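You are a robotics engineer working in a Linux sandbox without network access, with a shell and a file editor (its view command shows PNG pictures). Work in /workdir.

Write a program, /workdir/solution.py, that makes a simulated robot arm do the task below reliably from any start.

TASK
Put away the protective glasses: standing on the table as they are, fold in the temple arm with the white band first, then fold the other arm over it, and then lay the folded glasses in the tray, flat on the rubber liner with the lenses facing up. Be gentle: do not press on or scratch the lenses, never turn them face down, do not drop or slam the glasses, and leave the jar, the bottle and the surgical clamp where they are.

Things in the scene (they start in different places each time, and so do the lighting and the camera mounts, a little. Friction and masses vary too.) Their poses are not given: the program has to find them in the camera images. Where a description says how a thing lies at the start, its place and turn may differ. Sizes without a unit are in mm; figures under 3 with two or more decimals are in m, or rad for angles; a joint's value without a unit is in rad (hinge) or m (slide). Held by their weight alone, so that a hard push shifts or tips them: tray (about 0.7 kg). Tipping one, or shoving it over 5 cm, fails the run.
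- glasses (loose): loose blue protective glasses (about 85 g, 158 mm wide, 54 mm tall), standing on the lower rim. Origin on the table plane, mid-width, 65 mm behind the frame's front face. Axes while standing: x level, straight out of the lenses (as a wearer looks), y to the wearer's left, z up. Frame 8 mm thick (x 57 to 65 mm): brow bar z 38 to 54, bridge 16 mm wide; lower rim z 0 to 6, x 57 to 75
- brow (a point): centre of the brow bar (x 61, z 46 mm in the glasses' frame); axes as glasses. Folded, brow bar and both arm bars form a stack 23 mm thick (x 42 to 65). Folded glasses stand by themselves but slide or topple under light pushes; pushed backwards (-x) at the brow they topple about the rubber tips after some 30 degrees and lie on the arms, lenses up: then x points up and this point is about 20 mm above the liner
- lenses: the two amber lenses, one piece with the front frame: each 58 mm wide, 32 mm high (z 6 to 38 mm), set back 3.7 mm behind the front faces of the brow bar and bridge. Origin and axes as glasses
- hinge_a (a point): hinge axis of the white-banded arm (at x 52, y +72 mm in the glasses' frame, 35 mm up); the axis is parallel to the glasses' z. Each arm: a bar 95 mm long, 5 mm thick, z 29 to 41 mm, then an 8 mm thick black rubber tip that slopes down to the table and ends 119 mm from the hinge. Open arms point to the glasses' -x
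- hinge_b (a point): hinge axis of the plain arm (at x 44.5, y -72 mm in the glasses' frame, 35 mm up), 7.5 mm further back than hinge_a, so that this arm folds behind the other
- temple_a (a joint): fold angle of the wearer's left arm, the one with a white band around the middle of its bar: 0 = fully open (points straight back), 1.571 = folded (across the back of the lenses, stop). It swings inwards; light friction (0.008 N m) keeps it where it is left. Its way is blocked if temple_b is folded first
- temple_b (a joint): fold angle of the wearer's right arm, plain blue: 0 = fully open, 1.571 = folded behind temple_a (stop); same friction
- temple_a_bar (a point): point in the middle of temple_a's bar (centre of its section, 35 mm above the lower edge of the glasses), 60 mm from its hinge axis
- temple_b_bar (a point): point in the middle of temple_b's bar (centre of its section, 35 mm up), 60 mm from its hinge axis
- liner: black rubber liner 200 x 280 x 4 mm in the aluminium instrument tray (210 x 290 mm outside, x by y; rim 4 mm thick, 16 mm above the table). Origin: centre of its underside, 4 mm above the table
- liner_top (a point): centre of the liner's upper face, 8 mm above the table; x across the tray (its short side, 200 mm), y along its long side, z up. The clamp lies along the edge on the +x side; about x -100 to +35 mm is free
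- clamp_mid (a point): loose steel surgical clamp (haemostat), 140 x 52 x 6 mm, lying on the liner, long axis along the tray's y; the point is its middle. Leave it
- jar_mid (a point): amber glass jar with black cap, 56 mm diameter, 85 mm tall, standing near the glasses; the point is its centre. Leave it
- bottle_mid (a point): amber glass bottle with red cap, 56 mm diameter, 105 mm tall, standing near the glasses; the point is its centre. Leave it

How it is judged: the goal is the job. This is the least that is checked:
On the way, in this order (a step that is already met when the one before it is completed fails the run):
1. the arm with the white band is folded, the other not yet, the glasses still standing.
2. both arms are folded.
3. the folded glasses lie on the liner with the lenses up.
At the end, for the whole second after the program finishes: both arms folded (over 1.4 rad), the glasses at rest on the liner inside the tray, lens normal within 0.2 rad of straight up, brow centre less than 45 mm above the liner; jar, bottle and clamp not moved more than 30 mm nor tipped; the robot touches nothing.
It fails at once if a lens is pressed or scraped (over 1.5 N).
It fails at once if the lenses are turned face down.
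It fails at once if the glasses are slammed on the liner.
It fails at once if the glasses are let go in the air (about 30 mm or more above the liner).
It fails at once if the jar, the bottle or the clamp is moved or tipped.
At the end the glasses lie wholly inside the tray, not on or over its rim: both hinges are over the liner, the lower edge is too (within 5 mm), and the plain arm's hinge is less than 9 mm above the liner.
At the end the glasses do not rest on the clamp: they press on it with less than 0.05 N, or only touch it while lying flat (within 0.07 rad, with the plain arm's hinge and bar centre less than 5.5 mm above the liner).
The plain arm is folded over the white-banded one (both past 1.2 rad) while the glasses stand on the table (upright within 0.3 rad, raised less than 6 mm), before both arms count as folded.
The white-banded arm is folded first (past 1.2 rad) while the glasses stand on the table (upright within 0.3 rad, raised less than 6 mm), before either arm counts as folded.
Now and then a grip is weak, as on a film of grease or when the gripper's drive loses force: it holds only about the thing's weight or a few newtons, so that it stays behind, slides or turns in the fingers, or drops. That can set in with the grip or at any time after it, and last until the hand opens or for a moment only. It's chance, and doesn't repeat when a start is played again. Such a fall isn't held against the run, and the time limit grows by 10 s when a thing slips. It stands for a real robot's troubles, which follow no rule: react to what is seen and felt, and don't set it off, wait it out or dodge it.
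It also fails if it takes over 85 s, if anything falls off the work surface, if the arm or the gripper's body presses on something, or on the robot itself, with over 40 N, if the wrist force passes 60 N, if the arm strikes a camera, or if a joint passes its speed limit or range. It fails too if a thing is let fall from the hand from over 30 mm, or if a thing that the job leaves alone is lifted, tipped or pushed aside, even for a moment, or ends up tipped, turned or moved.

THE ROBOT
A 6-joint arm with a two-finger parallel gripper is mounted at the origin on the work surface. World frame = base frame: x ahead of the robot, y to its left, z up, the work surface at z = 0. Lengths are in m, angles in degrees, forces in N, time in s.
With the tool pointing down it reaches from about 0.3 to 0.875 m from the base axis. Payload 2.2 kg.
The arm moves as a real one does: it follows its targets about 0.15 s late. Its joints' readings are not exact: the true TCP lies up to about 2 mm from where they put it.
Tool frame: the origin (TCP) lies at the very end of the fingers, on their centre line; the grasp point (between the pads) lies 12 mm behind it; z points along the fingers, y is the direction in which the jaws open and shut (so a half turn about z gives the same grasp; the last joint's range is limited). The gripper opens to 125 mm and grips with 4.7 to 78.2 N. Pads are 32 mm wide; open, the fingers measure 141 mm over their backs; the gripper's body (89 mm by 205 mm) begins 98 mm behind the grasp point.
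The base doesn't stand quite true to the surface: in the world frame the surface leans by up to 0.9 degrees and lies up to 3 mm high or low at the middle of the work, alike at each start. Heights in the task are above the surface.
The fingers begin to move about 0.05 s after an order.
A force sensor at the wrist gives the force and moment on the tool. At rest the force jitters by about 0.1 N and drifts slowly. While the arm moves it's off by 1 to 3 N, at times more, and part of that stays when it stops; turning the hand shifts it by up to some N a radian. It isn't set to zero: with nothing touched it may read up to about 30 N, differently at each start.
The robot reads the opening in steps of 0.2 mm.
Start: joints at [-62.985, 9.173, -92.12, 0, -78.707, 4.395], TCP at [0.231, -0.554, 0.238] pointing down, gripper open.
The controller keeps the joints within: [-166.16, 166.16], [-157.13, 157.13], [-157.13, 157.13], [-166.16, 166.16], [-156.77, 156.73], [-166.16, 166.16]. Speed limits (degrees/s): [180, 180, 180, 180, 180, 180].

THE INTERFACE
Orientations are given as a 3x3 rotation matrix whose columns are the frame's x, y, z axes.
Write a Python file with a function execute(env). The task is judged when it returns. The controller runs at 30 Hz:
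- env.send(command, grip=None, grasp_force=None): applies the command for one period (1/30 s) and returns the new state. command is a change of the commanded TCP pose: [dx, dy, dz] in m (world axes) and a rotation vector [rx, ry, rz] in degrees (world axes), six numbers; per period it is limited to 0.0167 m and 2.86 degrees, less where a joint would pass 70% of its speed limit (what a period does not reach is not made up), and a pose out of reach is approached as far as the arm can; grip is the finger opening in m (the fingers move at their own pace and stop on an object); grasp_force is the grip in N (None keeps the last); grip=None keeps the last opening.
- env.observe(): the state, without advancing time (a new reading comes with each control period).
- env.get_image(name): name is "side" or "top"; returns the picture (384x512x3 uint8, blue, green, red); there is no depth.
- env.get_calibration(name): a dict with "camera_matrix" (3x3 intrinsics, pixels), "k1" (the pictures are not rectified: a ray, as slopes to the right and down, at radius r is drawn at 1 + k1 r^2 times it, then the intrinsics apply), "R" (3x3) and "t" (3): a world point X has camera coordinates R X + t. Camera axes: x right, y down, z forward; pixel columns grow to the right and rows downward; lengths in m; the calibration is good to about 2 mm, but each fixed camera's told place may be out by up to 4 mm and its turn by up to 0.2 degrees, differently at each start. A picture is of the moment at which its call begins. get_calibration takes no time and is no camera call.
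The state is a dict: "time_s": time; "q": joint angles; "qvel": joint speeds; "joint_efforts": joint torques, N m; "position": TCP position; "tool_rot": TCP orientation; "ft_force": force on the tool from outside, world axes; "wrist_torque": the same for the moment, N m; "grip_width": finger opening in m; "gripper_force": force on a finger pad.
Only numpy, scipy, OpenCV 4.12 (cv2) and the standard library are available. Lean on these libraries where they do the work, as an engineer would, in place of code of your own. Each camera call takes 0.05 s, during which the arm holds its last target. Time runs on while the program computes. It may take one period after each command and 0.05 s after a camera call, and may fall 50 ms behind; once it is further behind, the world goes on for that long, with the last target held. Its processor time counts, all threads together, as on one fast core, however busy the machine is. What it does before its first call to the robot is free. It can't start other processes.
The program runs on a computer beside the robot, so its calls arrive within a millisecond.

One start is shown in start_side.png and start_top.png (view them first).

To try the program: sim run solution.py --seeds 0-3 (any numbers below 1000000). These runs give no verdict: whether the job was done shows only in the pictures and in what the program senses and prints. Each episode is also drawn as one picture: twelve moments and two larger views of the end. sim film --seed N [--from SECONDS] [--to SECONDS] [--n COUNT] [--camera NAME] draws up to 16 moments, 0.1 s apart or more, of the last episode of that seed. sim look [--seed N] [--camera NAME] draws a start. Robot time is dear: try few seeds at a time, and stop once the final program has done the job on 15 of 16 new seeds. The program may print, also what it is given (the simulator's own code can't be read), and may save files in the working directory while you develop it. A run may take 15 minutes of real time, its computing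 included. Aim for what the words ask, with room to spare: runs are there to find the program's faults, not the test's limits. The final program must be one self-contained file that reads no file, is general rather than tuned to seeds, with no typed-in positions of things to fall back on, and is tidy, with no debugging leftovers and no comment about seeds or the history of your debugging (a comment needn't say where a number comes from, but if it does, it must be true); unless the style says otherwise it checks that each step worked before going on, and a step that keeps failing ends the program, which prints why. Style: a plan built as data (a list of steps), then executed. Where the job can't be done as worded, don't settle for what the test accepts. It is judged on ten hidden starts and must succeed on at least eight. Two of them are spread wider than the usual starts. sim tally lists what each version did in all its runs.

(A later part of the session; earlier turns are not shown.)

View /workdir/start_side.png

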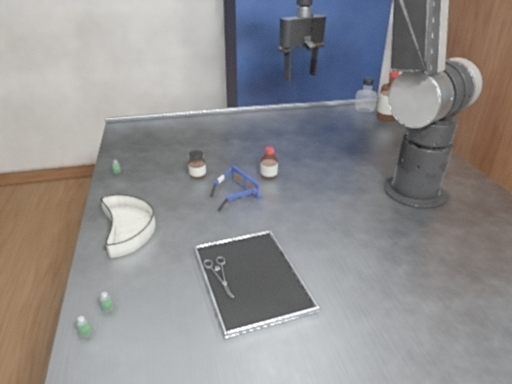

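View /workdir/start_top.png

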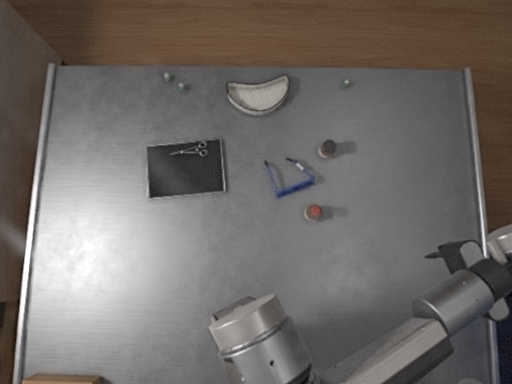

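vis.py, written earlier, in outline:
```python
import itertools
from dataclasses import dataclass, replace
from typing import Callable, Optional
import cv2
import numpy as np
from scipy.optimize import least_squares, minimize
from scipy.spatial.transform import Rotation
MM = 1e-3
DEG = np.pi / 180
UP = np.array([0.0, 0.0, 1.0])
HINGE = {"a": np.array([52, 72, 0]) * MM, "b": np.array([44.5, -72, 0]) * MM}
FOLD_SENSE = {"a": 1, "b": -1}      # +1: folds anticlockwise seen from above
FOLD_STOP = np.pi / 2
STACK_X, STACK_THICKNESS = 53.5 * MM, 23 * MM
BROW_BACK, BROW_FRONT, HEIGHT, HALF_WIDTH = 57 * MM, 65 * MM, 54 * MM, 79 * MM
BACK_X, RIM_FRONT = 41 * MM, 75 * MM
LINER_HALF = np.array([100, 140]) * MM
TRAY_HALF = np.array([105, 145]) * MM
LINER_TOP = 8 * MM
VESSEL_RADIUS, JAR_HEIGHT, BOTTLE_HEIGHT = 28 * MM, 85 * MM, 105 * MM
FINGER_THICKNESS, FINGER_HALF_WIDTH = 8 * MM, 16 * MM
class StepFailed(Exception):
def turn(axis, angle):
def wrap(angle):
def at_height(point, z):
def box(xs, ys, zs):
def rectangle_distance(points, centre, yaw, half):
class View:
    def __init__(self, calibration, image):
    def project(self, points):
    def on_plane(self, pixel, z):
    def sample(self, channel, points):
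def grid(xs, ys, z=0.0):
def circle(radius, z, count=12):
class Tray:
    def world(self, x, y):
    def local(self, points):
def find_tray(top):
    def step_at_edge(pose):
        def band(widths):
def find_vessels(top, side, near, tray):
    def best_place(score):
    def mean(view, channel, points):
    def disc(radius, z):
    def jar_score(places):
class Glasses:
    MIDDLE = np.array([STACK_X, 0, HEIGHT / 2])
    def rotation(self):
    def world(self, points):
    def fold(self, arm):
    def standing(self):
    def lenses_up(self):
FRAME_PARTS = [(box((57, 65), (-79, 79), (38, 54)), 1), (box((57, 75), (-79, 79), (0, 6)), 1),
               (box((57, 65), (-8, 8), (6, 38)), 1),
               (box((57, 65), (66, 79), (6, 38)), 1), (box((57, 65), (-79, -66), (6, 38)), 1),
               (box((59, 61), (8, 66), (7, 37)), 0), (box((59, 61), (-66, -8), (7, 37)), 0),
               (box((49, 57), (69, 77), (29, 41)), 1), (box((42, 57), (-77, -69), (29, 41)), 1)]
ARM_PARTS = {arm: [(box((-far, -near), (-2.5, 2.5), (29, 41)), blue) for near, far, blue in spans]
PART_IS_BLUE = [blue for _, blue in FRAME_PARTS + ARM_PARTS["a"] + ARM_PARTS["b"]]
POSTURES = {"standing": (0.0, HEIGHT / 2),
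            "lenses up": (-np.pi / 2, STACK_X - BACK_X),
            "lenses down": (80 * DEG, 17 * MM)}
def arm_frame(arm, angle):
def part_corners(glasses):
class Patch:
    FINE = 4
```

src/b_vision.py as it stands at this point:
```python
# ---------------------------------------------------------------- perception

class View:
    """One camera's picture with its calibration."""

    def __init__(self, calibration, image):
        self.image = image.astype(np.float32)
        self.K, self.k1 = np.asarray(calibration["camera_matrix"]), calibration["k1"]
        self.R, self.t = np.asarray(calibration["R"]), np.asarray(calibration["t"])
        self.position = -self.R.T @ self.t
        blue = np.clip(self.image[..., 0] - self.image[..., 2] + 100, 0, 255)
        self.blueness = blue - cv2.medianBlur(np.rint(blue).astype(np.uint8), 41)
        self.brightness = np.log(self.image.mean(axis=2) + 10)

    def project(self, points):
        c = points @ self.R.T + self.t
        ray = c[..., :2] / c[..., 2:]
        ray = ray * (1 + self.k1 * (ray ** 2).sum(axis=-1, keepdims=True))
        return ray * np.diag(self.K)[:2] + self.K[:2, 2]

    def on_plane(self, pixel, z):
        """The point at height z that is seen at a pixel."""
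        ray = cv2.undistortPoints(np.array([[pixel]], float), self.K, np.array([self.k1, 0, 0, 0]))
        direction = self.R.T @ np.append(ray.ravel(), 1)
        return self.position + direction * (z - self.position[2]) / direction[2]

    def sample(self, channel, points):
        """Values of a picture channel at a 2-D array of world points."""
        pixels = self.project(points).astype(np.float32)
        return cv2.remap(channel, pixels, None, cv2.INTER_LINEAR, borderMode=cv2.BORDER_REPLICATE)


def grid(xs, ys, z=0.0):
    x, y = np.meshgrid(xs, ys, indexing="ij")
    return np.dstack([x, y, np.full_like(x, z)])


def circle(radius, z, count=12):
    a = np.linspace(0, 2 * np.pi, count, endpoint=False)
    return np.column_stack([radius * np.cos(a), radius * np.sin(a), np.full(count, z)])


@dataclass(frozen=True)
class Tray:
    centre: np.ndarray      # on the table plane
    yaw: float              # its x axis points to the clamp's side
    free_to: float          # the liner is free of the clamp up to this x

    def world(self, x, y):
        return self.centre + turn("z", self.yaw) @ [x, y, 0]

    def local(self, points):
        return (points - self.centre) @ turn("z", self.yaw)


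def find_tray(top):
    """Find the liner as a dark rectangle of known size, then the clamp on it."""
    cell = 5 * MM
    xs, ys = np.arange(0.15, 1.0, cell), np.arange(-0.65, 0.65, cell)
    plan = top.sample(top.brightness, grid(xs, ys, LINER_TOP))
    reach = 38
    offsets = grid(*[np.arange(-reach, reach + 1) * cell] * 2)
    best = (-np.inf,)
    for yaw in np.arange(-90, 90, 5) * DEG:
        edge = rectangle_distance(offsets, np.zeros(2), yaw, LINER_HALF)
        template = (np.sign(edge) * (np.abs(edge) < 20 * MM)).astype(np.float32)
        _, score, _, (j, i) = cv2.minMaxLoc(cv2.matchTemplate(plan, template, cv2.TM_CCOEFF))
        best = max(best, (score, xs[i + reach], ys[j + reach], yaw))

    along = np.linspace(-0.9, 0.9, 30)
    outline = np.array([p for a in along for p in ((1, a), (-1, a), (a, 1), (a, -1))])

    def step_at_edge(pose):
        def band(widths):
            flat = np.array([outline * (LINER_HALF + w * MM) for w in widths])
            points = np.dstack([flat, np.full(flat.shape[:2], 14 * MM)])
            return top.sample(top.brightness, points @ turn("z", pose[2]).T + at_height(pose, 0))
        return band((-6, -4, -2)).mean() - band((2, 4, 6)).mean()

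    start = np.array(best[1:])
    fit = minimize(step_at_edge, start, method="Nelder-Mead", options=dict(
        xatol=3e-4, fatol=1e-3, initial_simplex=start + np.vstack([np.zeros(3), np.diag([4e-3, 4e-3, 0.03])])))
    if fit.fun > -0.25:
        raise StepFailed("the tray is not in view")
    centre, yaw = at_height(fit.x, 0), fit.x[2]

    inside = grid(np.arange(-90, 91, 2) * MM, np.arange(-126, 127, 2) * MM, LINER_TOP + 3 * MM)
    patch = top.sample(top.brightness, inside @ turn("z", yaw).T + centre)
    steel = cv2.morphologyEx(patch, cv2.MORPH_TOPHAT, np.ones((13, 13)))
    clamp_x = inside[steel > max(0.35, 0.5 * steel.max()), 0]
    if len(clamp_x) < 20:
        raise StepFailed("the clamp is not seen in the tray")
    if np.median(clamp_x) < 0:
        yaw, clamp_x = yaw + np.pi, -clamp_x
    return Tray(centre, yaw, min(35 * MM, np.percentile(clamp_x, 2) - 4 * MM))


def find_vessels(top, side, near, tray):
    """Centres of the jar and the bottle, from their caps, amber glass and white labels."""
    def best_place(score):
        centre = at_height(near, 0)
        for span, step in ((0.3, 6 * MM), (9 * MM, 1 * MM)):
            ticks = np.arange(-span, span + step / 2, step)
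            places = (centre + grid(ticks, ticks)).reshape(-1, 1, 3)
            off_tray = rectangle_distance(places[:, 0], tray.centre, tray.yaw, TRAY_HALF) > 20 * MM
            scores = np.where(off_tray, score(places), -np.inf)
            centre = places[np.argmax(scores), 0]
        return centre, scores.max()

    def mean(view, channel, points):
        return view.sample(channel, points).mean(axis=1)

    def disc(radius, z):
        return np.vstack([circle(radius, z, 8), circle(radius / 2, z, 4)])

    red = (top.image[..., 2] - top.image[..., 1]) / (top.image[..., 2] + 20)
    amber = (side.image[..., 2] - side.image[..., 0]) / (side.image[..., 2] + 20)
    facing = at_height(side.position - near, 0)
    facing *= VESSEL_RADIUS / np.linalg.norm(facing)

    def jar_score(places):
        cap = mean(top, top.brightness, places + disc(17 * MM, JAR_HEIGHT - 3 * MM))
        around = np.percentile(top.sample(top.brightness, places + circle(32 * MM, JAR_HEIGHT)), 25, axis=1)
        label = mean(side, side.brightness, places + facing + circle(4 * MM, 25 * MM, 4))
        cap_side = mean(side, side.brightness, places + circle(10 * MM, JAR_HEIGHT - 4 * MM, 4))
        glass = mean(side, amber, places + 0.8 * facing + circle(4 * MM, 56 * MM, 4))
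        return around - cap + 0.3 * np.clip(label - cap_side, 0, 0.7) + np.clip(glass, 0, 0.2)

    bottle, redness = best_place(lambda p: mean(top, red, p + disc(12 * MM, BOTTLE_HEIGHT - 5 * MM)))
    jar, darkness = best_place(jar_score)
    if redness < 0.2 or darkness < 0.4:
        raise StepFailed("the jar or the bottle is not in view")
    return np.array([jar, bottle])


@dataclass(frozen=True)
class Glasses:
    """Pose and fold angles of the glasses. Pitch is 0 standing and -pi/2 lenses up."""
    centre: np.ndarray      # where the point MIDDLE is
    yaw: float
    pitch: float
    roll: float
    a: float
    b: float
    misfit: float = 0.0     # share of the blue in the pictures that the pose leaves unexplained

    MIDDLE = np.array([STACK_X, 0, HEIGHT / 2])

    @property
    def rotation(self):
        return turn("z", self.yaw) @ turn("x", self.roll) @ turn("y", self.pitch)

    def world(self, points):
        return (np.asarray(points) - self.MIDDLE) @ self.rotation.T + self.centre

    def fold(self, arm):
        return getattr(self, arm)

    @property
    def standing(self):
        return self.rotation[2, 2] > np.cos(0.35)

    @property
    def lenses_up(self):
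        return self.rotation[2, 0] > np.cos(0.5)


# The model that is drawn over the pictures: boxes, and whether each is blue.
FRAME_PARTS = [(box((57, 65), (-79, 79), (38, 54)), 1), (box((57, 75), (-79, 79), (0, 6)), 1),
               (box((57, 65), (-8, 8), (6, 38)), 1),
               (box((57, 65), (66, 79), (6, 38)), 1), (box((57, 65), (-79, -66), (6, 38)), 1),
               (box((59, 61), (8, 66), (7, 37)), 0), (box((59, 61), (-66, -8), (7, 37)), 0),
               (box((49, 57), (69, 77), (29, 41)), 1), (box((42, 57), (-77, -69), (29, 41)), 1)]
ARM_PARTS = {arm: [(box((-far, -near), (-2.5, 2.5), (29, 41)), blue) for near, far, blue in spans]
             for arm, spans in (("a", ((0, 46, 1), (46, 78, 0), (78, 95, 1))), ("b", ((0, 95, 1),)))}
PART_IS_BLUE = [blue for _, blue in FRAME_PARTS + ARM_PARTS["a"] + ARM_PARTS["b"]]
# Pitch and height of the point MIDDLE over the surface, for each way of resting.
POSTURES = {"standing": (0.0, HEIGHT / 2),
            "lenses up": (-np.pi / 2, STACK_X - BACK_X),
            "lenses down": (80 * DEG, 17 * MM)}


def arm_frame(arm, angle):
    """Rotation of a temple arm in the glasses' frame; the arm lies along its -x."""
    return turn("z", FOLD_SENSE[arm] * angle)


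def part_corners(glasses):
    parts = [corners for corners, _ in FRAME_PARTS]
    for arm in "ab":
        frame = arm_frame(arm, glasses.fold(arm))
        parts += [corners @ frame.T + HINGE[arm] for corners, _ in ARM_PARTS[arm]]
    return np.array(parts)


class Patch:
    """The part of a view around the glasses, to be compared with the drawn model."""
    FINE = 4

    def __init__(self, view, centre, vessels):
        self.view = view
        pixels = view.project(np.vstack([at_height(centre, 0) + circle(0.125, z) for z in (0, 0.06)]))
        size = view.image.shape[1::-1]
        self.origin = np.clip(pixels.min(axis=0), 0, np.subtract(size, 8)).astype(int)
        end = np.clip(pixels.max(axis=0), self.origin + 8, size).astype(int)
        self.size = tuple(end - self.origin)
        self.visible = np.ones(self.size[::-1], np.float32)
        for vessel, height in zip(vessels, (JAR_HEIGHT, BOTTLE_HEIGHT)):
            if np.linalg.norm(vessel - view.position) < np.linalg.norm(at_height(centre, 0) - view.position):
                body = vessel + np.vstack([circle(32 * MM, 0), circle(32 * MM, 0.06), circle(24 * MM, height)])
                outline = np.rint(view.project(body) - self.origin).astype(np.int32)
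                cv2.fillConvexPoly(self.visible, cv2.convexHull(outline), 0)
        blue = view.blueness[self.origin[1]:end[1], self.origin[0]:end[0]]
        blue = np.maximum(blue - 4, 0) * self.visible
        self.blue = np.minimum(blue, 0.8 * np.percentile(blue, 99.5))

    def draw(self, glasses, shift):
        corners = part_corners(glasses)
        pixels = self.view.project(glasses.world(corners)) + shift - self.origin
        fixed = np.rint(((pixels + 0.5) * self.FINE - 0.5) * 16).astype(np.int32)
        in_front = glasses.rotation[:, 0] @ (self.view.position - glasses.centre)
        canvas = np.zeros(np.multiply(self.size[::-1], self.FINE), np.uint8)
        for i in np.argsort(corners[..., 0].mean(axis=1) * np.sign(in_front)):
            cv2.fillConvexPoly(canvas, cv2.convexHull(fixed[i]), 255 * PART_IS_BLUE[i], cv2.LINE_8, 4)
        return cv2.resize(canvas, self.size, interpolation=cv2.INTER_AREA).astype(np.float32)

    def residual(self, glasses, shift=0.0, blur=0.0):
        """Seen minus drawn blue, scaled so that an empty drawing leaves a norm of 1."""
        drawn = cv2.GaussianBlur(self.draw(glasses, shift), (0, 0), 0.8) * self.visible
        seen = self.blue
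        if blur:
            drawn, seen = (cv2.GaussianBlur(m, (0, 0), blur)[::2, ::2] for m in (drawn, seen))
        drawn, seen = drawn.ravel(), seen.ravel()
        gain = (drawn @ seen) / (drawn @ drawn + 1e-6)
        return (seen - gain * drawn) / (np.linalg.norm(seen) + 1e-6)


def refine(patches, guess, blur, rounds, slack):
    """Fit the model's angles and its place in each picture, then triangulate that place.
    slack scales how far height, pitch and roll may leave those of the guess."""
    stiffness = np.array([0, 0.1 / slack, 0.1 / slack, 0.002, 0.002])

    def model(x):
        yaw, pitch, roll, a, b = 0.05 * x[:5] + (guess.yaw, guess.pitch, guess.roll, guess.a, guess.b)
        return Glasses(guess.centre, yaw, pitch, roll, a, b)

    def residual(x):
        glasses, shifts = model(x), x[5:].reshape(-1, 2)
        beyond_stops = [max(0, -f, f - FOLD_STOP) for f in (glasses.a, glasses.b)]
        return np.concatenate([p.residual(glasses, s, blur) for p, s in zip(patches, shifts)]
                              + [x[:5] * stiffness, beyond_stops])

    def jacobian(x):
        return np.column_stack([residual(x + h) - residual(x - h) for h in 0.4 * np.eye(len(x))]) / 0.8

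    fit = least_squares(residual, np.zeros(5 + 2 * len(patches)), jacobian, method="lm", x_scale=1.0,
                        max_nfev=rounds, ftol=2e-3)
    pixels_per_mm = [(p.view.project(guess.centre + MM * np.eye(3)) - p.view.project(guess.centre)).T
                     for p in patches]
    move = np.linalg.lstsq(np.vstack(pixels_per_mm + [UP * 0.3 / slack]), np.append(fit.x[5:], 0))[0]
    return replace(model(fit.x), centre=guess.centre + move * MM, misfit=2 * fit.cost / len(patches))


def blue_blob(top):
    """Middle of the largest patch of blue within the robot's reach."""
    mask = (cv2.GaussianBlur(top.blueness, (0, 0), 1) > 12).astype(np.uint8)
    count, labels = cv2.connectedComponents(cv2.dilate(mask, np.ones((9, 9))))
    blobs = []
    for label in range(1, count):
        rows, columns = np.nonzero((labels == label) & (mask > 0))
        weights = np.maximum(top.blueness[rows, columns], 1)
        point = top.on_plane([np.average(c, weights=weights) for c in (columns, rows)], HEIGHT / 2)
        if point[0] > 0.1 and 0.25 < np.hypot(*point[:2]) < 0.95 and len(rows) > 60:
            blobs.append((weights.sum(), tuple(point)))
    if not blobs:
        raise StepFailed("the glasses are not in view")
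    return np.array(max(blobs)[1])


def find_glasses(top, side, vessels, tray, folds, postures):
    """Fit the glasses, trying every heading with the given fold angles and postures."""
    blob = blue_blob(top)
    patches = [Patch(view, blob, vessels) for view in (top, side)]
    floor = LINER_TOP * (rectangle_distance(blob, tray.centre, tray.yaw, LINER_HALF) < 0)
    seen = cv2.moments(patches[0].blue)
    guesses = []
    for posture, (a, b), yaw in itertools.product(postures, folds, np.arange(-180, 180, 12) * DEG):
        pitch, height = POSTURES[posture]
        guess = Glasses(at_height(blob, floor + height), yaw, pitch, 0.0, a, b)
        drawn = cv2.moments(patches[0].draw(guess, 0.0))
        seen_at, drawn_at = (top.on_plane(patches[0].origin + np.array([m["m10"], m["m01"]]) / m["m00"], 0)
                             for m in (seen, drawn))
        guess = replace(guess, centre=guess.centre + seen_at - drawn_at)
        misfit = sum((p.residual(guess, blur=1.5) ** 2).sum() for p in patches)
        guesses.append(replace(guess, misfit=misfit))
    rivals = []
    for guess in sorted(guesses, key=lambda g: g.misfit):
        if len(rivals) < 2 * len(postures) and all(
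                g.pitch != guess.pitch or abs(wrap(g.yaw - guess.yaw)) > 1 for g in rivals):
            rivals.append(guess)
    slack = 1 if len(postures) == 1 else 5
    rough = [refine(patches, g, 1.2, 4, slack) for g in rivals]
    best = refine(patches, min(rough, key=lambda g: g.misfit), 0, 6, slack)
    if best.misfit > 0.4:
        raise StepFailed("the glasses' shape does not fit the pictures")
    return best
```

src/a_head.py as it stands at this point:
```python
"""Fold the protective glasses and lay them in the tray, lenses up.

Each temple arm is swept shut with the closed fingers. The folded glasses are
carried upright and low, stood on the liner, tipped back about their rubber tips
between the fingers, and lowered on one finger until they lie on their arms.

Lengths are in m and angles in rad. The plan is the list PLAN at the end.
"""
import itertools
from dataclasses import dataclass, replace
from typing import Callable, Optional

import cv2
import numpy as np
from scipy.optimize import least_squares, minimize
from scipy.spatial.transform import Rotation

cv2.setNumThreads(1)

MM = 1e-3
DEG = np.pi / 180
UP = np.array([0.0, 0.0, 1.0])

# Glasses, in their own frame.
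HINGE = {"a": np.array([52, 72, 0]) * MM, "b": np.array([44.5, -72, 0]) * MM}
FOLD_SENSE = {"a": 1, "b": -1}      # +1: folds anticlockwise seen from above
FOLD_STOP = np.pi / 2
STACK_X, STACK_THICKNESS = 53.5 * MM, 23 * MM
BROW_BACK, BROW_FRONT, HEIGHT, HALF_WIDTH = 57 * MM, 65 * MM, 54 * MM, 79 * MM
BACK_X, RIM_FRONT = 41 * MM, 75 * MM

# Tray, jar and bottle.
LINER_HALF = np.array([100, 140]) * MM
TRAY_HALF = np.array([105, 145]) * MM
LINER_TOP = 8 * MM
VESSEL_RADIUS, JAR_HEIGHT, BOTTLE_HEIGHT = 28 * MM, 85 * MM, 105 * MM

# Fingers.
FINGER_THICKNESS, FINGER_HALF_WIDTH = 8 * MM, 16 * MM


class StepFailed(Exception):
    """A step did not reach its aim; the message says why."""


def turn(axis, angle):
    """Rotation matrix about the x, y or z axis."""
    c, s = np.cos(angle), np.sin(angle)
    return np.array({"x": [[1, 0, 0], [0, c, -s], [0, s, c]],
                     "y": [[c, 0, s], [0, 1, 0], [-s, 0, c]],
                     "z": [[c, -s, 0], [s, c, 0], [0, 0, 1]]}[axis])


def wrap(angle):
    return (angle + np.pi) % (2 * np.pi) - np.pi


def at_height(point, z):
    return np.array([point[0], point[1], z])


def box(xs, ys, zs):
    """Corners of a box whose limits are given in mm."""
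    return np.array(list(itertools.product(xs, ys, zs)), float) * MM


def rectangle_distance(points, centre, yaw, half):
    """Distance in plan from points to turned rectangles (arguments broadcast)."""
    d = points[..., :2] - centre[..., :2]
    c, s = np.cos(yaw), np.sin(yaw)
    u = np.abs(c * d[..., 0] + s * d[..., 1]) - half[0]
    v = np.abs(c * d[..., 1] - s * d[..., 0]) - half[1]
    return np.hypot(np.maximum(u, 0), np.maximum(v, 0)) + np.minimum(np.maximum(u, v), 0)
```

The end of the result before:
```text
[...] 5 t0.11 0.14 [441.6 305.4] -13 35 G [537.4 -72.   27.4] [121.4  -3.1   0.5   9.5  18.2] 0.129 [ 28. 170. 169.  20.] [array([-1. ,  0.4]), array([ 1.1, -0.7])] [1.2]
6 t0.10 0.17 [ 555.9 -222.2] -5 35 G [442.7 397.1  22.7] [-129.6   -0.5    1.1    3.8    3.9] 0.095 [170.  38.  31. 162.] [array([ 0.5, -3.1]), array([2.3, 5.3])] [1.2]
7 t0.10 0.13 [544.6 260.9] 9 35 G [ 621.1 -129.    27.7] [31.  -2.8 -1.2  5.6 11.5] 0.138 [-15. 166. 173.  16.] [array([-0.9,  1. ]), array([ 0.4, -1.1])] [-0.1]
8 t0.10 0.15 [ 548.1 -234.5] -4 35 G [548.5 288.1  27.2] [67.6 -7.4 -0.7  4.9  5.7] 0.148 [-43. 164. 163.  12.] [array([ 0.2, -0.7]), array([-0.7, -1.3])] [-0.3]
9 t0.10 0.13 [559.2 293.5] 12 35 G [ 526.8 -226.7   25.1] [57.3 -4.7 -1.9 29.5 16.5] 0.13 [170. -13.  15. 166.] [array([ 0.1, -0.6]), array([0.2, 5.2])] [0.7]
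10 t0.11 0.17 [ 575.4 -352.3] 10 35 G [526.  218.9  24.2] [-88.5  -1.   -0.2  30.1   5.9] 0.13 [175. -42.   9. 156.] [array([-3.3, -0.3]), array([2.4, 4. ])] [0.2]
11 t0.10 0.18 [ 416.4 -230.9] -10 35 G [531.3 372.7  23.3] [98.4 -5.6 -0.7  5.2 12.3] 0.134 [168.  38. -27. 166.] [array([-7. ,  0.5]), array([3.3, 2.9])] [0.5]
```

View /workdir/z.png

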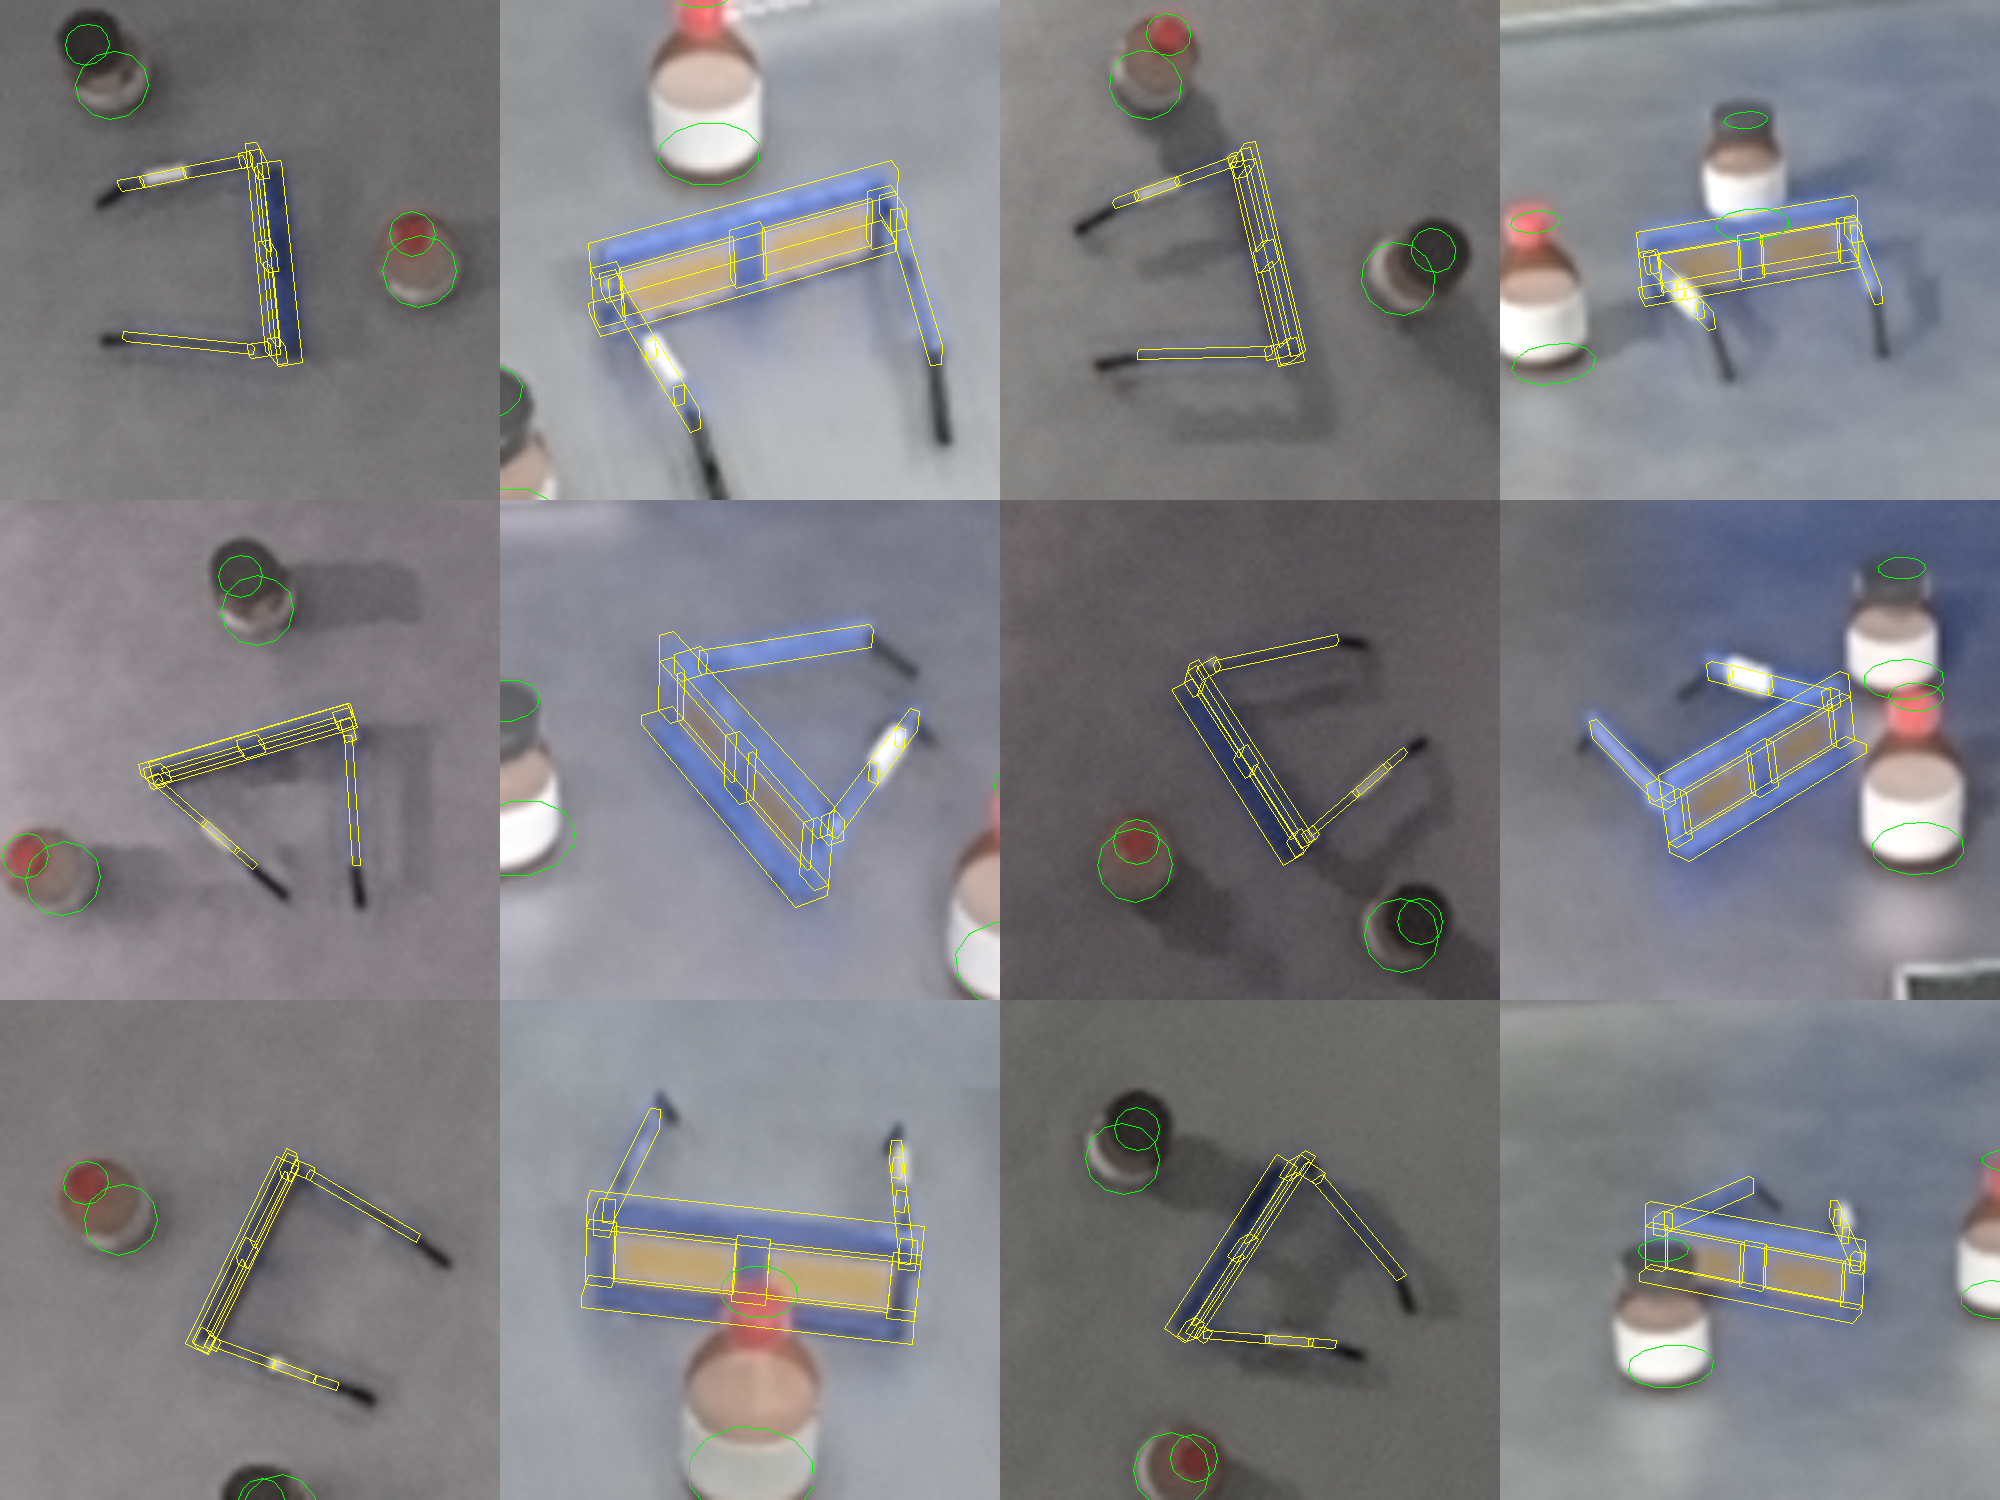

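```bash
cd /workdir; python3 - <<'E'
s=open('src/b_vision.py').read()
i=s.index('def find_glasses(')
s=s[:i]+'''def find_glasses(top, side, vessels, tray, folds, postures, headings):
    """Fit the glasses, starting from each of the given fold angles, postures and headings."""
    blob = blue_blob(top)
    patches = [Patch(view, blob, vessels) for view in (top, side)]
    floor = LINER_TOP * (rectangle_distance(blob, tray.centre, tray.yaw, LINER_HALF) < 0)

    def middle(picture):
        m = cv2.moments(picture)
        return top.on_plane(patches[0].origin + np.array([m["m10"], m["m01"]]) / (m["m00"] + 1e-6), 0)

    def first_guess(posture, fold, yaw):
        pitch, height = POSTURES[posture]
        guess = Glasses(at_height(blob, floor + height), yaw, pitch, 0.0, *fold)
        guess = replace(guess, centre=guess.centre + seen_at - middle(patches[0].draw(guess, 0.0)))
        return replace(guess, misfit=sum((p.residual(guess, blur=1.5) ** 2).sum() for p in patches))

    seen_at, misfit = middle(patches[0].blue), attrgetter("misfit")
    sectors = np.array_split(headings, max(1, len(headings) // 7))
    rivals = [min((first_guess(posture, fold, yaw) for yaw in sector), key=misfit)
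              for posture, fold, sector in itertools.product(postures, folds, sectors)]
    slack = 1 if len(postures) == 1 else 15
    rough = [refine(patches, g, 1.2, 4, slack) for g in sorted(rivals, key=misfit)[:4]]
    best = refine(patches, min(rough, key=misfit), 0, 6, slack)
    if best.misfit > 0.4:
        raise StepFailed("the glasses' shape does not fit the pictures")
    return best


'''
s=s.replace("[0, 0.1 / slack, 0.1 / slack,","[0, 0.3 / slack, 0.3 / slack,").replace("[UP * 0.3 / slack]","[UP * 0.15]").replace("how far height, pitch and roll","how far pitch and roll")
open('src/b_vision.py','w').write(s)
s=open('src/a_head.py').read()
s=s.replace("from typing","from operator import attrgetter\nfrom typing").replace("from scipy.optimize","from scipy.ndimage import convolve1d\nfrom scipy.optimize")
open('src/a_head.py','w').write(s)
E
cat > src/c_robot.py <<'E'
# ---------------------------------------------------------------- the arm
# A hand pose is the array (x, y, z, yaw, tilt, opening): the TCP, the heading of
# the line along which the jaws move, the tilt of that line, and the gap between them.

RATE = 30
JOINT_RANGE = np.array([166, 157, 157, 166, 156, 166]) * DEG
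JOINT_SPEED, TURN_SPEED, JAW_SPEED = 95 * DEG, 75 * DEG, 0.2
# Per joint: its axis, its sense, and the link that follows it.
CHAIN = [("z", 1, (0, 0.0159, 0.3396)), ("y", 1, (0, 0, 0.4041)), ("y", -1, (0, 0, 0.5444)),
         ("z", 1, (0, -0.0618, 0)), ("y", -1, (0, 0, 0.3934)), ("z", 1, (0, 0, 0))]
HAND_DOWN = np.array([[0.0, 1, 0], [1, 0, 0], [0, 0, -1]])


def hand_pose(position, yaw, opening, tilt=0.0):
    return np.array([*position, yaw, tilt, opening])


def hand_rotation(pose):
    return turn("z", pose[3]) @ turn("y", pose[4]) @ HAND_DOWN


def forward(q):
    """Joint origins (the last is the TCP), joint axes and tool rotation."""
    rotation, points, axes = np.eye(3), [np.zeros(3)], []
    for angle, (axis, sense, link) in zip(q, CHAIN):
        axes.append(sense * rotation[:, "xyz".index(axis)])
        rotation = rotation @ turn(axis, sense * angle)
        points.append(points[-1] + rotation @ link)
    return np.array(points), np.array(axes), rotation * (-1, -1, 1)


def inverse(pose, q=None):
    """Joint angles for a hand pose, near q (default: elbow up); None if out of reach."""
    if q is None:
        bearing = np.arctan2(pose[1], pose[0])
        q = np.array([bearing, 0.2, -1.6, 0, -1.35, bearing - pose[3] - np.pi / 2])
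    wanted = hand_rotation(pose)
    for _ in range(15):
        points, axes, rotation = forward(q)
        error = np.append(pose[:3] - points[-1], cv2.Rodrigues(wanted @ rotation.T)[0])
        if np.abs(error).max() < 3e-4:
            return q
        jacobian = np.hstack([np.cross(axes, points[-1] - points[:-1]), axes]).T
        step = np.linalg.solve(jacobian.T @ jacobian + 1e-6 * np.eye(6), jacobian.T @ error)
        q = q + step / max(1, np.abs(step).max() / 0.5)
    return None


def joint_path(poses, q=None):
    """Joint angles along a row of hand poses; None if one is out of reach or range."""
    path = []
    for pose in poses:
        q = inverse(pose, q)
        if q is None or (np.abs(q) > JOINT_RANGE - 2 * DEG).any():
            return None
        path.append(q)
    return np.array(path)


def wrist_allows(position, yaw):
    """Whether the last joint has room for this heading with the hand pointing down."""
    return abs(np.arctan2(position[1], position[0]) + 5 * DEG - yaw - np.pi / 2) < 155 * DEG


class Robot:
    """Smooth, guarded Cartesian moves."""

    def __init__(self, env):
        self.env = env
        self.state = env.observe()
        jaw = self.state["tool_rot"][:, 1]
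        expected = np.radians(self.state["q"][0] - self.state["q"][5]) - np.pi / 2
        yaw = expected + wrap(np.arctan2(jaw[1], jaw[0]) - expected)
        self.pose = hand_pose(self.state["position"], yaw, self.state["grip_width"])
        self.grip_force = GRIP_FORCE

    @property
    def width(self):
        return self.state["grip_width"]

    def send(self, shift, rotation):
        command = np.append(shift, Rotation.from_matrix(rotation).as_rotvec(degrees=True))
        self.state = self.env.send(command, grip=float(self.pose[5]), grasp_force=GRIP_FORCE)

    def step_to(self, pose):
        before, self.pose = self.pose, np.array(pose)
        self.send(pose[:3] - before[:3], hand_rotation(pose) @ hand_rotation(before).T)

    def wait(self, seconds, stop=None):
        for _ in range(round(seconds * RATE)):
            self.step_to(self.pose)
            if stop and stop():
                return True
        return False

    def trim(self):
        """Come to rest and take out the offset between the wanted and the measured pose."""
        self.wait(0.25)
        for _ in range(3):
            shift = self.pose[:3] - self.state["position"]
            twist = Rotation.from_matrix(hand_rotation(self.pose) @ self.state["tool_rot"].T).as_rotvec()
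            if np.linalg.norm(shift) < 0.7 * MM and np.linalg.norm(twist) < 0.6 * DEG:
                return
            for _ in range(3):
                self.send(shift / 3, Rotation.from_rotvec(twist / 3).as_matrix())
            self.wait(0.27)

    def move(self, waypoints, speed, turn_speed=TURN_SPEED, stop=None):
        """Pass through hand poses (speed: one value, or one per leg), with rounded
        corners. Returns True if the test stop() cut the move short."""
        knots, limits = [self.pose], []
        for goal, limit in zip(waypoints, np.broadcast_to(speed, len(waypoints))):
            change = np.abs(goal - knots[-1])
            count = int(max(change[:3].max() / 0.06, change[3] / 0.4, change[4] / 0.1)) + 1
            knots.extend(np.linspace(knots[-1], goal, count + 1)[1:])
            limits += [limit] * count
        joints = joint_path(knots, np.radians(self.state["q"]))
        if joints is None:
            raise StepFailed("the arm cannot reach along the planned path")
        change = np.diff(knots, axis=0)
        times = np.append(0, np.cumsum(np.max([
            np.linalg.norm(change[:, :3], axis=1) / limits,
            np.linalg.norm(change[:, 3:5], axis=1) / turn_speed,
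            np.abs(change[:, 5]) / JAW_SPEED,
            np.abs(np.diff(joints, axis=0)).max(axis=1) / JOINT_SPEED], axis=0) + 1e-6))
        window = np.hanning(13)[1:-1]
        half = len(window) // 2
        ticks = np.arange(1 - half, np.ceil(times[-1] * RATE) + half + 1) / RATE
        samples = np.column_stack([np.interp(ticks, times, column) for column in np.transpose(knots)])
        for pose in convolve1d(samples, window / window.sum(), axis=0, mode="nearest"):
            self.step_to(pose)
            if stop and stop():
                return True
        return False

    def changed(self, z=None, opening=None):
        """The present pose with another height or opening."""
        pose = self.pose.copy()
        pose[2] = pose[2] if z is None else z
        pose[5] = pose[5] if opening is None else opening
        return pose

    def contact_test(self, newtons):
        """A test for a sudden rise of the upward force; the sensor's slow drift passes."""
        recent = deque([self.state["ft_force"][2]], maxlen=10)

        def touched():
            recent.append(self.state["ft_force"][2])
            return recent[-1] - np.median(recent) > newtons
        return touched

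    def lower(self, z, speed=10 * MM, newtons=3.0):
        """Go down to z or until something is touched; returns the height touched, or None."""
        touched = self.contact_test(newtons)
        if self.move([self.changed(z=z)], speed, stop=touched) or self.wait(0.2, touched):
            height = self.state["position"][2]
            self.step_to(self.changed(z=height + 0.5 * MM))
            return height
        return None

    def views(self):
        """The top and side views, each the mean of two pictures."""
        pictures = {name: np.mean([self.env.get_image(name) for _ in range(2)], axis=0) for name in ("top", "side")}
        return [View(self.env.get_calibration(name), picture) for name, picture in pictures.items()]


E
sed -i '/self.grip_force = GRIP_FORCE/d; s/^RATE = 30/RATE = 30\nGRIP_FORCE = 14.0/' src/c_robot.py
sed -i 's/^from dataclasses/from collections import deque\nfrom dataclasses/' src/a_head.py
cat > src/d_plan.py <<'E'
# ---------------------------------------------------------------- planning

TRAVEL_HEIGHT = BOTTLE_HEIGHT + 35 * MM
TRAVEL_SPEED, NEAR_SPEED = 0.4, 0.1
BROW_DEPTH = 9 * MM         # how far the fingers reach over the brow bar while tipping
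TIP_X, TIP_RADIUS = 48 * MM, 4 * MM     # the rubber tips, on which the glasses roll back
PAST_BALANCE, LYING = 48 * DEG, 87 * DEG


def tipping_path(hand_tilt):
    """Rows of (x, z, tilt, opening) of the hand, in the frame of the standing glasses.

    The jaws hold the brow bar loosely and tip it past the balance point. The front
    finger then opens away, and the back finger lowers the bar's top edge and slides out.
    """
    def row(lean, opening=None):
        tilt = min(lean, hand_tilt)
        pivot = np.array([TIP_X - TIP_RADIUS * lean, 0, TIP_RADIUS])
        edge = pivot + turn("y", -lean) @ [BROW_BACK - TIP_X, 0, HEIGHT - TIP_RADIUS]
        if opening is None:
            opening = 11 * MM + BROW_DEPTH * np.sin(lean - tilt)
        tcp = edge + turn("y", -tilt) @ [opening / 2 - 1 * MM, 0, -BROW_DEPTH]
        return np.array([tcp[0], tcp[2], tilt, opening])

    wide = 38 * MM / np.sin(hand_tilt)
    tip = [row(lean) for lean in np.linspace(0, PAST_BALANCE, 13)]
    lower = [row(lean, wide) for lean in np.linspace(PAST_BALANCE + 4 * DEG, LYING, 9)]
    out = lower[-1] + [-8 * MM, 0, 0, 0]
    away = out + [-40 * MM * np.sin(hand_tilt), 40 * MM * np.cos(hand_tilt), 0, 0]
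    return tip, lower + [out], [away]


@dataclass(frozen=True)
class Berth:
    """Where the glasses are stood in the tray, and how far the hand tilts to lay them down."""
    origin: np.ndarray
    yaw: float
    hand_tilt: float

    def point(self, x):
        return self.origin + turn("z", self.yaw) @ [x, 0, 0]

    def poses(self, rows, hand_yaw, liner):
        sense = np.sign(np.cos(hand_yaw - self.yaw))
        return [hand_pose(at_height(self.point(x), liner + z), hand_yaw, opening, -sense * tilt)
                for x, z, tilt, opening in rows]


def choose_berth(tray, vessels):
    """The place and direction for laying down that leaves the arm the most room."""
    middle_x = 29 * MM      # middle of the floor taken by the glasses, standing and lying, and the finger
    options = []
    for facing, y, tilt in itertools.product((0, np.pi), (0, -30 * MM, 30 * MM), np.array([35, 30, 25]) * DEG):
        yaw = tray.yaw + facing
        spot = tray.world((tray.free_to - LINER_HALF[0]) / 2, y)
        berth = Berth(spot - turn("z", yaw) @ [middle_x, 0, 0], yaw, tilt)
        if rectangle_distance(vessels, berth.point(-0.07), yaw, (0.16, 0.045)).min() < VESSEL_RADIUS + 15 * MM:
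            continue
        tip, lower, away = tipping_path(tilt)
        joints = joint_path(berth.poses(tip[::3] + lower[-1:] + away, wrap(yaw + np.pi / 2, np.pi) - np.pi / 2,
                                        LINER_TOP))
        if joints is not None:
            room = min(-joints[:, 4].max(), 1.5 * (joints[:, 2].min() + JOINT_RANGE[2]), -joints[:, 2].max())
            options.append((min(room, 35 * DEG) + 1.5 * tilt - 2 * abs(y), berth))
    if not options:
        raise StepFailed("there is no reachable place in the tray to lay the glasses down")
    return max(options, key=itemgetter(0))[1]


def headings_for(robot, stations):
    """Turns (multiples of a half turn) that the wrist allows at all (position, yaw) stations,
    the one closest to the hand's present heading first."""
    turns = [k * np.pi for k in range(-4, 5) if all(wrist_allows(p, yaw + k * np.pi) for p, yaw in stations)]
    return sorted(turns, key=lambda t: abs(stations[0][1] + t - robot.pose[3]))


def parking_pose(robot, target, cameras, next_stop):
    """A pose on the way to next_stop in which the arm hides the target from no camera."""
    spots = [np.array([r * np.cos(a), r * np.sin(a), TRAVEL_HEIGHT])
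             for r in (0.42, 0.52, 0.62) for a in np.arange(-60, 61, 7.5) * DEG]
    spots.sort(key=lambda p: np.linalg.norm(p - robot.pose[:3]) + np.linalg.norm(p - next_stop))
    for spot in spots:
        middle = np.arctan2(spot[1], spot[0]) - np.pi / 2
        pose = hand_pose(spot, np.clip(robot.pose[3], middle - 140 * DEG, middle + 140 * DEG), robot.pose[5])
        q = inverse(pose)
        if q is None:
            continue
        joints = forward(q)[0]
        body = spot + 0.16 * UP + np.outer((-0.06, 0.06), hand_rotation(pose)[:, 1])
        robot_points = np.vstack([np.linspace(joints[i], joints[i + 1], 8) for i in (1, 2, 4)] + [body])
        hidden = False
        for camera in cameras:
            sight = target - camera
            share = np.clip((robot_points - camera) @ sight / (sight @ sight), 0, 1)
            gap = np.linalg.norm(robot_points - camera - np.outer(share, sight), axis=1)
            hidden |= (gap < 0.075 + 0.11 * share).any()
        if not hidden:
            return pose
    raise StepFailed("there is no pose that leaves the glasses in view")


def carry_route(robot, start, goal, half_size, vessels):
    """A low route of (x, y, yaw) for the held glasses, round the jar and the bottle.
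    Returns the route and its least gap to them."""
    ticks = np.arange(-0.3, 0.301, 0.04)
    vias = (start[:2] + goal[:2]) / 2 + grid(ticks, 1.5 * ticks).reshape(-1, 3)[:, :2]
    radius = np.linalg.norm(vias, axis=1)
    # The far part of the table is not surveyed, so the route keeps to the robot's side of it.
    vias = vias[(vias[:, 0] > 0.25) & (radius > 0.36) & (vias[:, 0] < max(start[0], goal[0]) + 0.02)]
    share = np.linspace(0, 1, 16)[:, None]
    options = []
    for swing, turned in itertools.product(wrap(goal[2] - start[2]) + np.array([0, -2, 2]) * np.pi, (0, 0.3, 0.6, 1)):
        end = np.append(goal[:2], start[2] + swing)
        for flip in headings_for(robot, [(start, start[2]), (end, end[2])])[:1]:
            middle = np.column_stack([vias, np.full(len(vias), start[2] + turned * swing)])[:, None]
            routes = np.concatenate([start + share * (middle - start), middle + share[1:] * (end - middle)], axis=1)
            routes[..., 2] += flip
            gaps = np.min([rectangle_distance(v, routes, routes[..., 2], half_size) for v in vessels], axis=(0, 2))
            gaps -= VESSEL_RADIUS
            legs = np.diff(routes, axis=1)
            seconds = np.maximum(np.linalg.norm(legs[..., :2], axis=2) / CARRY_SPEED,
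                                 np.abs(legs[..., 2]) / CARRY_TURN_SPEED).sum(axis=1)
            cramped = (np.abs(np.arctan2(routes[..., 1], routes[..., 0]) - routes[..., 2] - 85 * DEG) > 158 * DEG) \
                | (np.linalg.norm(routes[..., :2], axis=2) < 0.33)
            costs = seconds + 300 * np.maximum(35 * MM - gaps, 0) + 100 * cramped.any(axis=1)
            best = np.argmin(costs)
            options.append((costs[best], routes[best], gaps[best]))
    return min(options, key=itemgetter(0))[1:]


E
sed -i 's/import attrgetter/import attrgetter, itemgetter/' src/a_head.py
python3 - <<'E'
s=open('src/a_head.py').read()
s=s.replace('''def wrap(angle):
    return (angle + np.pi) % (2 * np.pi) - np.pi''','''def wrap(angle, period=2 * np.pi):
    return (angle + period / 2) % period - period / 2''')
open('src/a_head.py','w').write(s)
s=open('src/d_plan.py').read()
s=s.replace("BROW_DEPTH = 9","CARRY_SPEED, CARRY_TURN_SPEED = 0.15, 55 * DEG\nBROW_DEPTH = 9")
open('src/d_plan.py','w').write(s)
E
cat src/[a-d]_*.py > vis.py; cat > tb.py <<'E'
from vis import *
import time
np.set_printoptions(precision=0,suppress=True,linewidth=170)
for x in(.36,.42,.5,.58,.65,.7,.75):
  for y,yaw in((.2,0),(.38,15),(.38,-20),(-.22,10),(-.38,-15),(-.38,20)):
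    t=time.time();tray=Tray(np.array([x,y,0]),yaw*DEG,.035)
    try:b=choose_berth(tray,np.array([[0,5,0.],[0,5,0]]))
    except StepFailed: print(x,y,yaw,'none');continue
    a,l,w=tipping_path(b.hand_tilt);J=joint_path(b.poses(a+l+w,wrap(b.yaw+np.pi/2,np.pi)-np.pi/2,.008))
    print(x,y,yaw,round(b.yaw/DEG),round(b.hand_tilt/DEG),tray.local(b.origin)*1e3,J.min(0)/DEG,J.max(0)/DEG,round(time.time()-t,2))
print(np.array(sum(tipping_path(35*DEG),[]))*[1e3,1e3,1/DEG,1e3])
E
python3 tb.py
```

```text
0.36 0.2 0 180 35 [-3. 30.  0.] [  25.  -13. -135.   -0.  -89.  111.] [ 45.  27. -96.  15. -58. 135.] 0.04
0.36 0.38 15 195 35 [-4.  0.  0.] [  41.    2. -122.    0.  -95.  112.] [ 56.  39. -79.  15. -57. 131.] 0.04
0.36 0.38 -20 -20 35 [-62.  -0.   0.] [  52.    5. -126.  -42.  -62.  -18.] [  84.   13. -114.    0.  -53.   39.] 0.05
0.36 -0.22 10 190 35 [-4. -0.  0.] [ -31.  -13. -135.  -14.  -86.   49.] [ -13.   25. -102.   -0.  -58.   72.] 0.05
0.36 -0.38 -15 165 35 [-4. -0.  0.] [ -45.    2. -122.  -11.  -93. -120.] [ -34.   39.  -82.    0.  -57. -106.] 0.04
0.36 -0.38 20 20 35 [-62.   0.   0.] [ -76.    5. -118.    0.  -65.  -28.] [ -42.   13. -114.   41.  -55.   28.] 0.05
0.42 0.2 0 180 35 [-4.  0.  0.] [  21.   -8. -130.   -0.  -92.  108.] [ 36.  33. -88.  13. -57. 126.] 0.04
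0.42 0.38 15 195 35 [-4.  0.  0.] [  38.    7. -116.    0.  -98.  110.] [ 51.  45. -69.  14. -57. 126.] 0.04
0.42 0.38 -20 -20 35 [-62.  -0.   0.] [  47.    9. -123.  -45.  -59.  -23.] [  77.   15. -107.    0.  -52.   35.] 0.05
0.42 -0.22 10 190 35 [-4. -0.  0.] [ -27.   -5. -128.  -13.  -89.   53.] [-12.  32. -93.   0. -57.  72.] 0.05
0.42 -0.38 -15 165 35 [-4. -0.  0.] [ -40.    7. -116.  -10.  -97. -115.] [ -31.   45.  -72.    0.  -57. -104.] 0.04
0.42 -0.38 20 20 35 [-62.   0.   0.] [ -70.    9. -114.    0.  -62.  -23.] [ -37.   15. -107.   43.  -54.   33.] 0.05
0.5 0.2 0 180 35 [-3.  0.  0.] [  19.    3. -120.   -0.  -97.  107.] [ 30.  42. -74.  11. -57. 120.] 0.04
0.5 0.38 15 195 35 [-4.  0.  0.] [  34.   15. -107.    0. -105.  109.] [ 44.  55. -53.  12. -59. 119.] 0.04
0.5 0.38 -20 -20 35 [-62.  -0.   0.] [  41.   15. -119.  -48.  -61.  -29.] [ 68.  22. -97.  -0. -50.  29.] 0.05
0.5 -0.22 10 190 35 [-4. -0.  0.] [ -23.    5. -118.  -12.  -94.   57.] [-11.  41. -78.  -0. -57.  72.] 0.05
0.5 -0.38 -15 165 35 [-4. -0.  0.] [ -35.   15. -107.   -8. -104. -110.] [ -28.   55.  -56.    0.  -59. -102.] 0.04
0.5 -0.38 20 20 35 [-62.   0.   0.] [ -62.   15. -110.   -0.  -61.  -17.] [-33.  22. -97.  44. -52.  37.] 0.05
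0.58 0.2 0 180 35 [-3.  0.  0.] [  17.   13. -109.    0. -104.  106.] [ 26.  53. -57.  10. -58. 116.] 0.04
0.58 0.38 15 195 35 [-4.  0.  0.] [  32.   23.  -97.   -0. -115.  107.] [ 39.  69. -30.  10. -61. 114.] 0.04
0.58 0.38 -20 -20 35 [-61.  -0.   0.] [  37.   19. -113.  -49.  -64.  -33.] [ 60.  30. -86.   0. -48.  23.] 0.05
0.58 -0.22 10 190 35 [-3. -0.  0.] [ -19.   14. -107.  -12. -100.   61.] [-10.  52. -61.   0. -58.  72.] 0.05
0.58 -0.38 -15 165 35 [-4. -0.  0.] [ -31.   23.  -97.   -7. -113. -106.] [ -26.   69.  -32.   -0.  -61. -101.] 0.04
0.58 -0.38 20 20 35 [-61.   0.   0.] [ -55.   19. -104.    0.  -64.  -10.] [-29.  30. -86.  44. -51.  41.] 0.05
0.65 0.2 0 180 35 [-3.  0.  0.] [  16.   21.  -99.   -0. -112.  106.] [ 23.  66. -35.  10. -60. 113.] 0.04
0.65 0.38 15 195 25 [-4.  0.  0.] [  31.   30.  -87.    0. -105.  106.] [ 36.  64. -35.   7. -63. 111.] 0.05
0.65 0.38 -20 -20 35 [-61.  -0.   0.] [  34.   24. -106.  -49.  -67.  -36.] [ 55.  38. -75.   0. -46.  17.] 0.05
0.65 -0.22 10 190 35 [-3. -0.  0.] [ -17.   22.  -97.  -11. -108.   63.] [ -9.  64. -41.  -0. -61.  71.] 0.05
0.65 -0.38 -15 -15 35 [-61.   0.   0.] [ -35.    8. -119.    0.  -67. -139.] [ -27.   38.  -75.   34.  -20. -102.] 0.05
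0.65 -0.38 20 20 35 [-61.   0.   0.] [-49.  24. -97.   0. -67.  -5.] [-27.  38. -75.  44. -50.  43.] 0.05
0.7 0.2 0 180 30 [-3.  0.  0.] [  15.   27.  -91.    0. -111.  106.] [ 21.  68. -30.   8. -62. 111.] 0.05
0.7 0.38 15 15 35 [-61.  -0.   0.] [  32.   13. -121.  -52.  -70.  107.] [ 39.  44. -65.   0. -16. 160.] 0.05
0.7 0.38 -20 -20 35 [-61.  -0.   0.] [  32.   28. -101.  -48.  -70.  -38.] [ 51.  44. -65.   0. -45.  13.] 0.05
0.7 -0.22 10 10 35 [-62.  -0.   0.] [ -30.   10. -115.    0.  -66.   17.] [-14.  36. -78.  45. -30.  66.] 0.05
0.7 -0.38 -15 -15 35 [-61.   0.   0.] [ -32.   13. -113.    0.  -70. -131.] [ -25.   44.  -65.   29.  -19. -100.] 0.05
0.7 -0.38 20 20 35 [-61.   0.   0.] [-46.  28. -92.   0. -70.  -0.] [-25.  44. -65.  43. -49.  45.] 0.05
0.75 0.2 0 0 30 [-62.   0.   0.] [  18.   13. -117.  -33.  -69.  108.] [ 26.  41. -70.   0. -23. 143.] 0.05
0.75 0.38 15 15 25 [-61.  -0.   0.] [ 30.  24. -99. -16. -74. 105.] [ 35.  51. -54.   0. -32. 121.] 0.05
0.75 0.38 -20 -20 35 [-61.  -0.   0.] [ 30.  32. -95. -47. -74. -40.] [ 48.  51. -54.   0. -45.   9.] 0.05
0.75 -0.22 10 10 35 [-62.  -0.   0.] [ -27.   15. -109.    0.  -69.   22.] [-13.  42. -69.  42. -30.  67.] 0.05
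0.75 -0.38 -15 -15 35 [-61.   0.   0.] [ -29.   18. -108.    0.  -74. -123.] [-24.  51. -54.  23. -19. -99.] 0.05
0.75 -0.38 20 20 35 [-61.   0.   0.] [-43.  32. -86.   0. -74.   4.] [-24.  51. -54.  42. -49.  46.] 0.05
[[62. 45.  0. 11.]
 [58. 46.  4. 11.]
 [55. 46.  8. 11.]
 [52. 47. 12. 11.]
 [49. 47. 16. 11.]
 [45. 47. 20. 11.]
 [42. 47. 24. 11.]
 [39. 47. 28. 11.]
 [35. 46. 32. 11.]
 [32. 45. 35. 11.]
 [29. 44. 35. 12.]
 [26. 42. 35. 12.]
 [23. 40. 35. 13.]
 [42. 53. 35. 66.]
 [39. 50. 35. 66.]
 [36. 47. 35. 66.]
 [33. 44. 35. 66.]
 [31. 41. 35. 66.]
 [29. 38. 35. 66.]
 [27. 34. 35. 66.]
 [25. 30. 35. 66.]
 [24. 27. 35. 66.]
 [16. 27. 35. 66.]
 [-7. 59. 35. 66.]]
```

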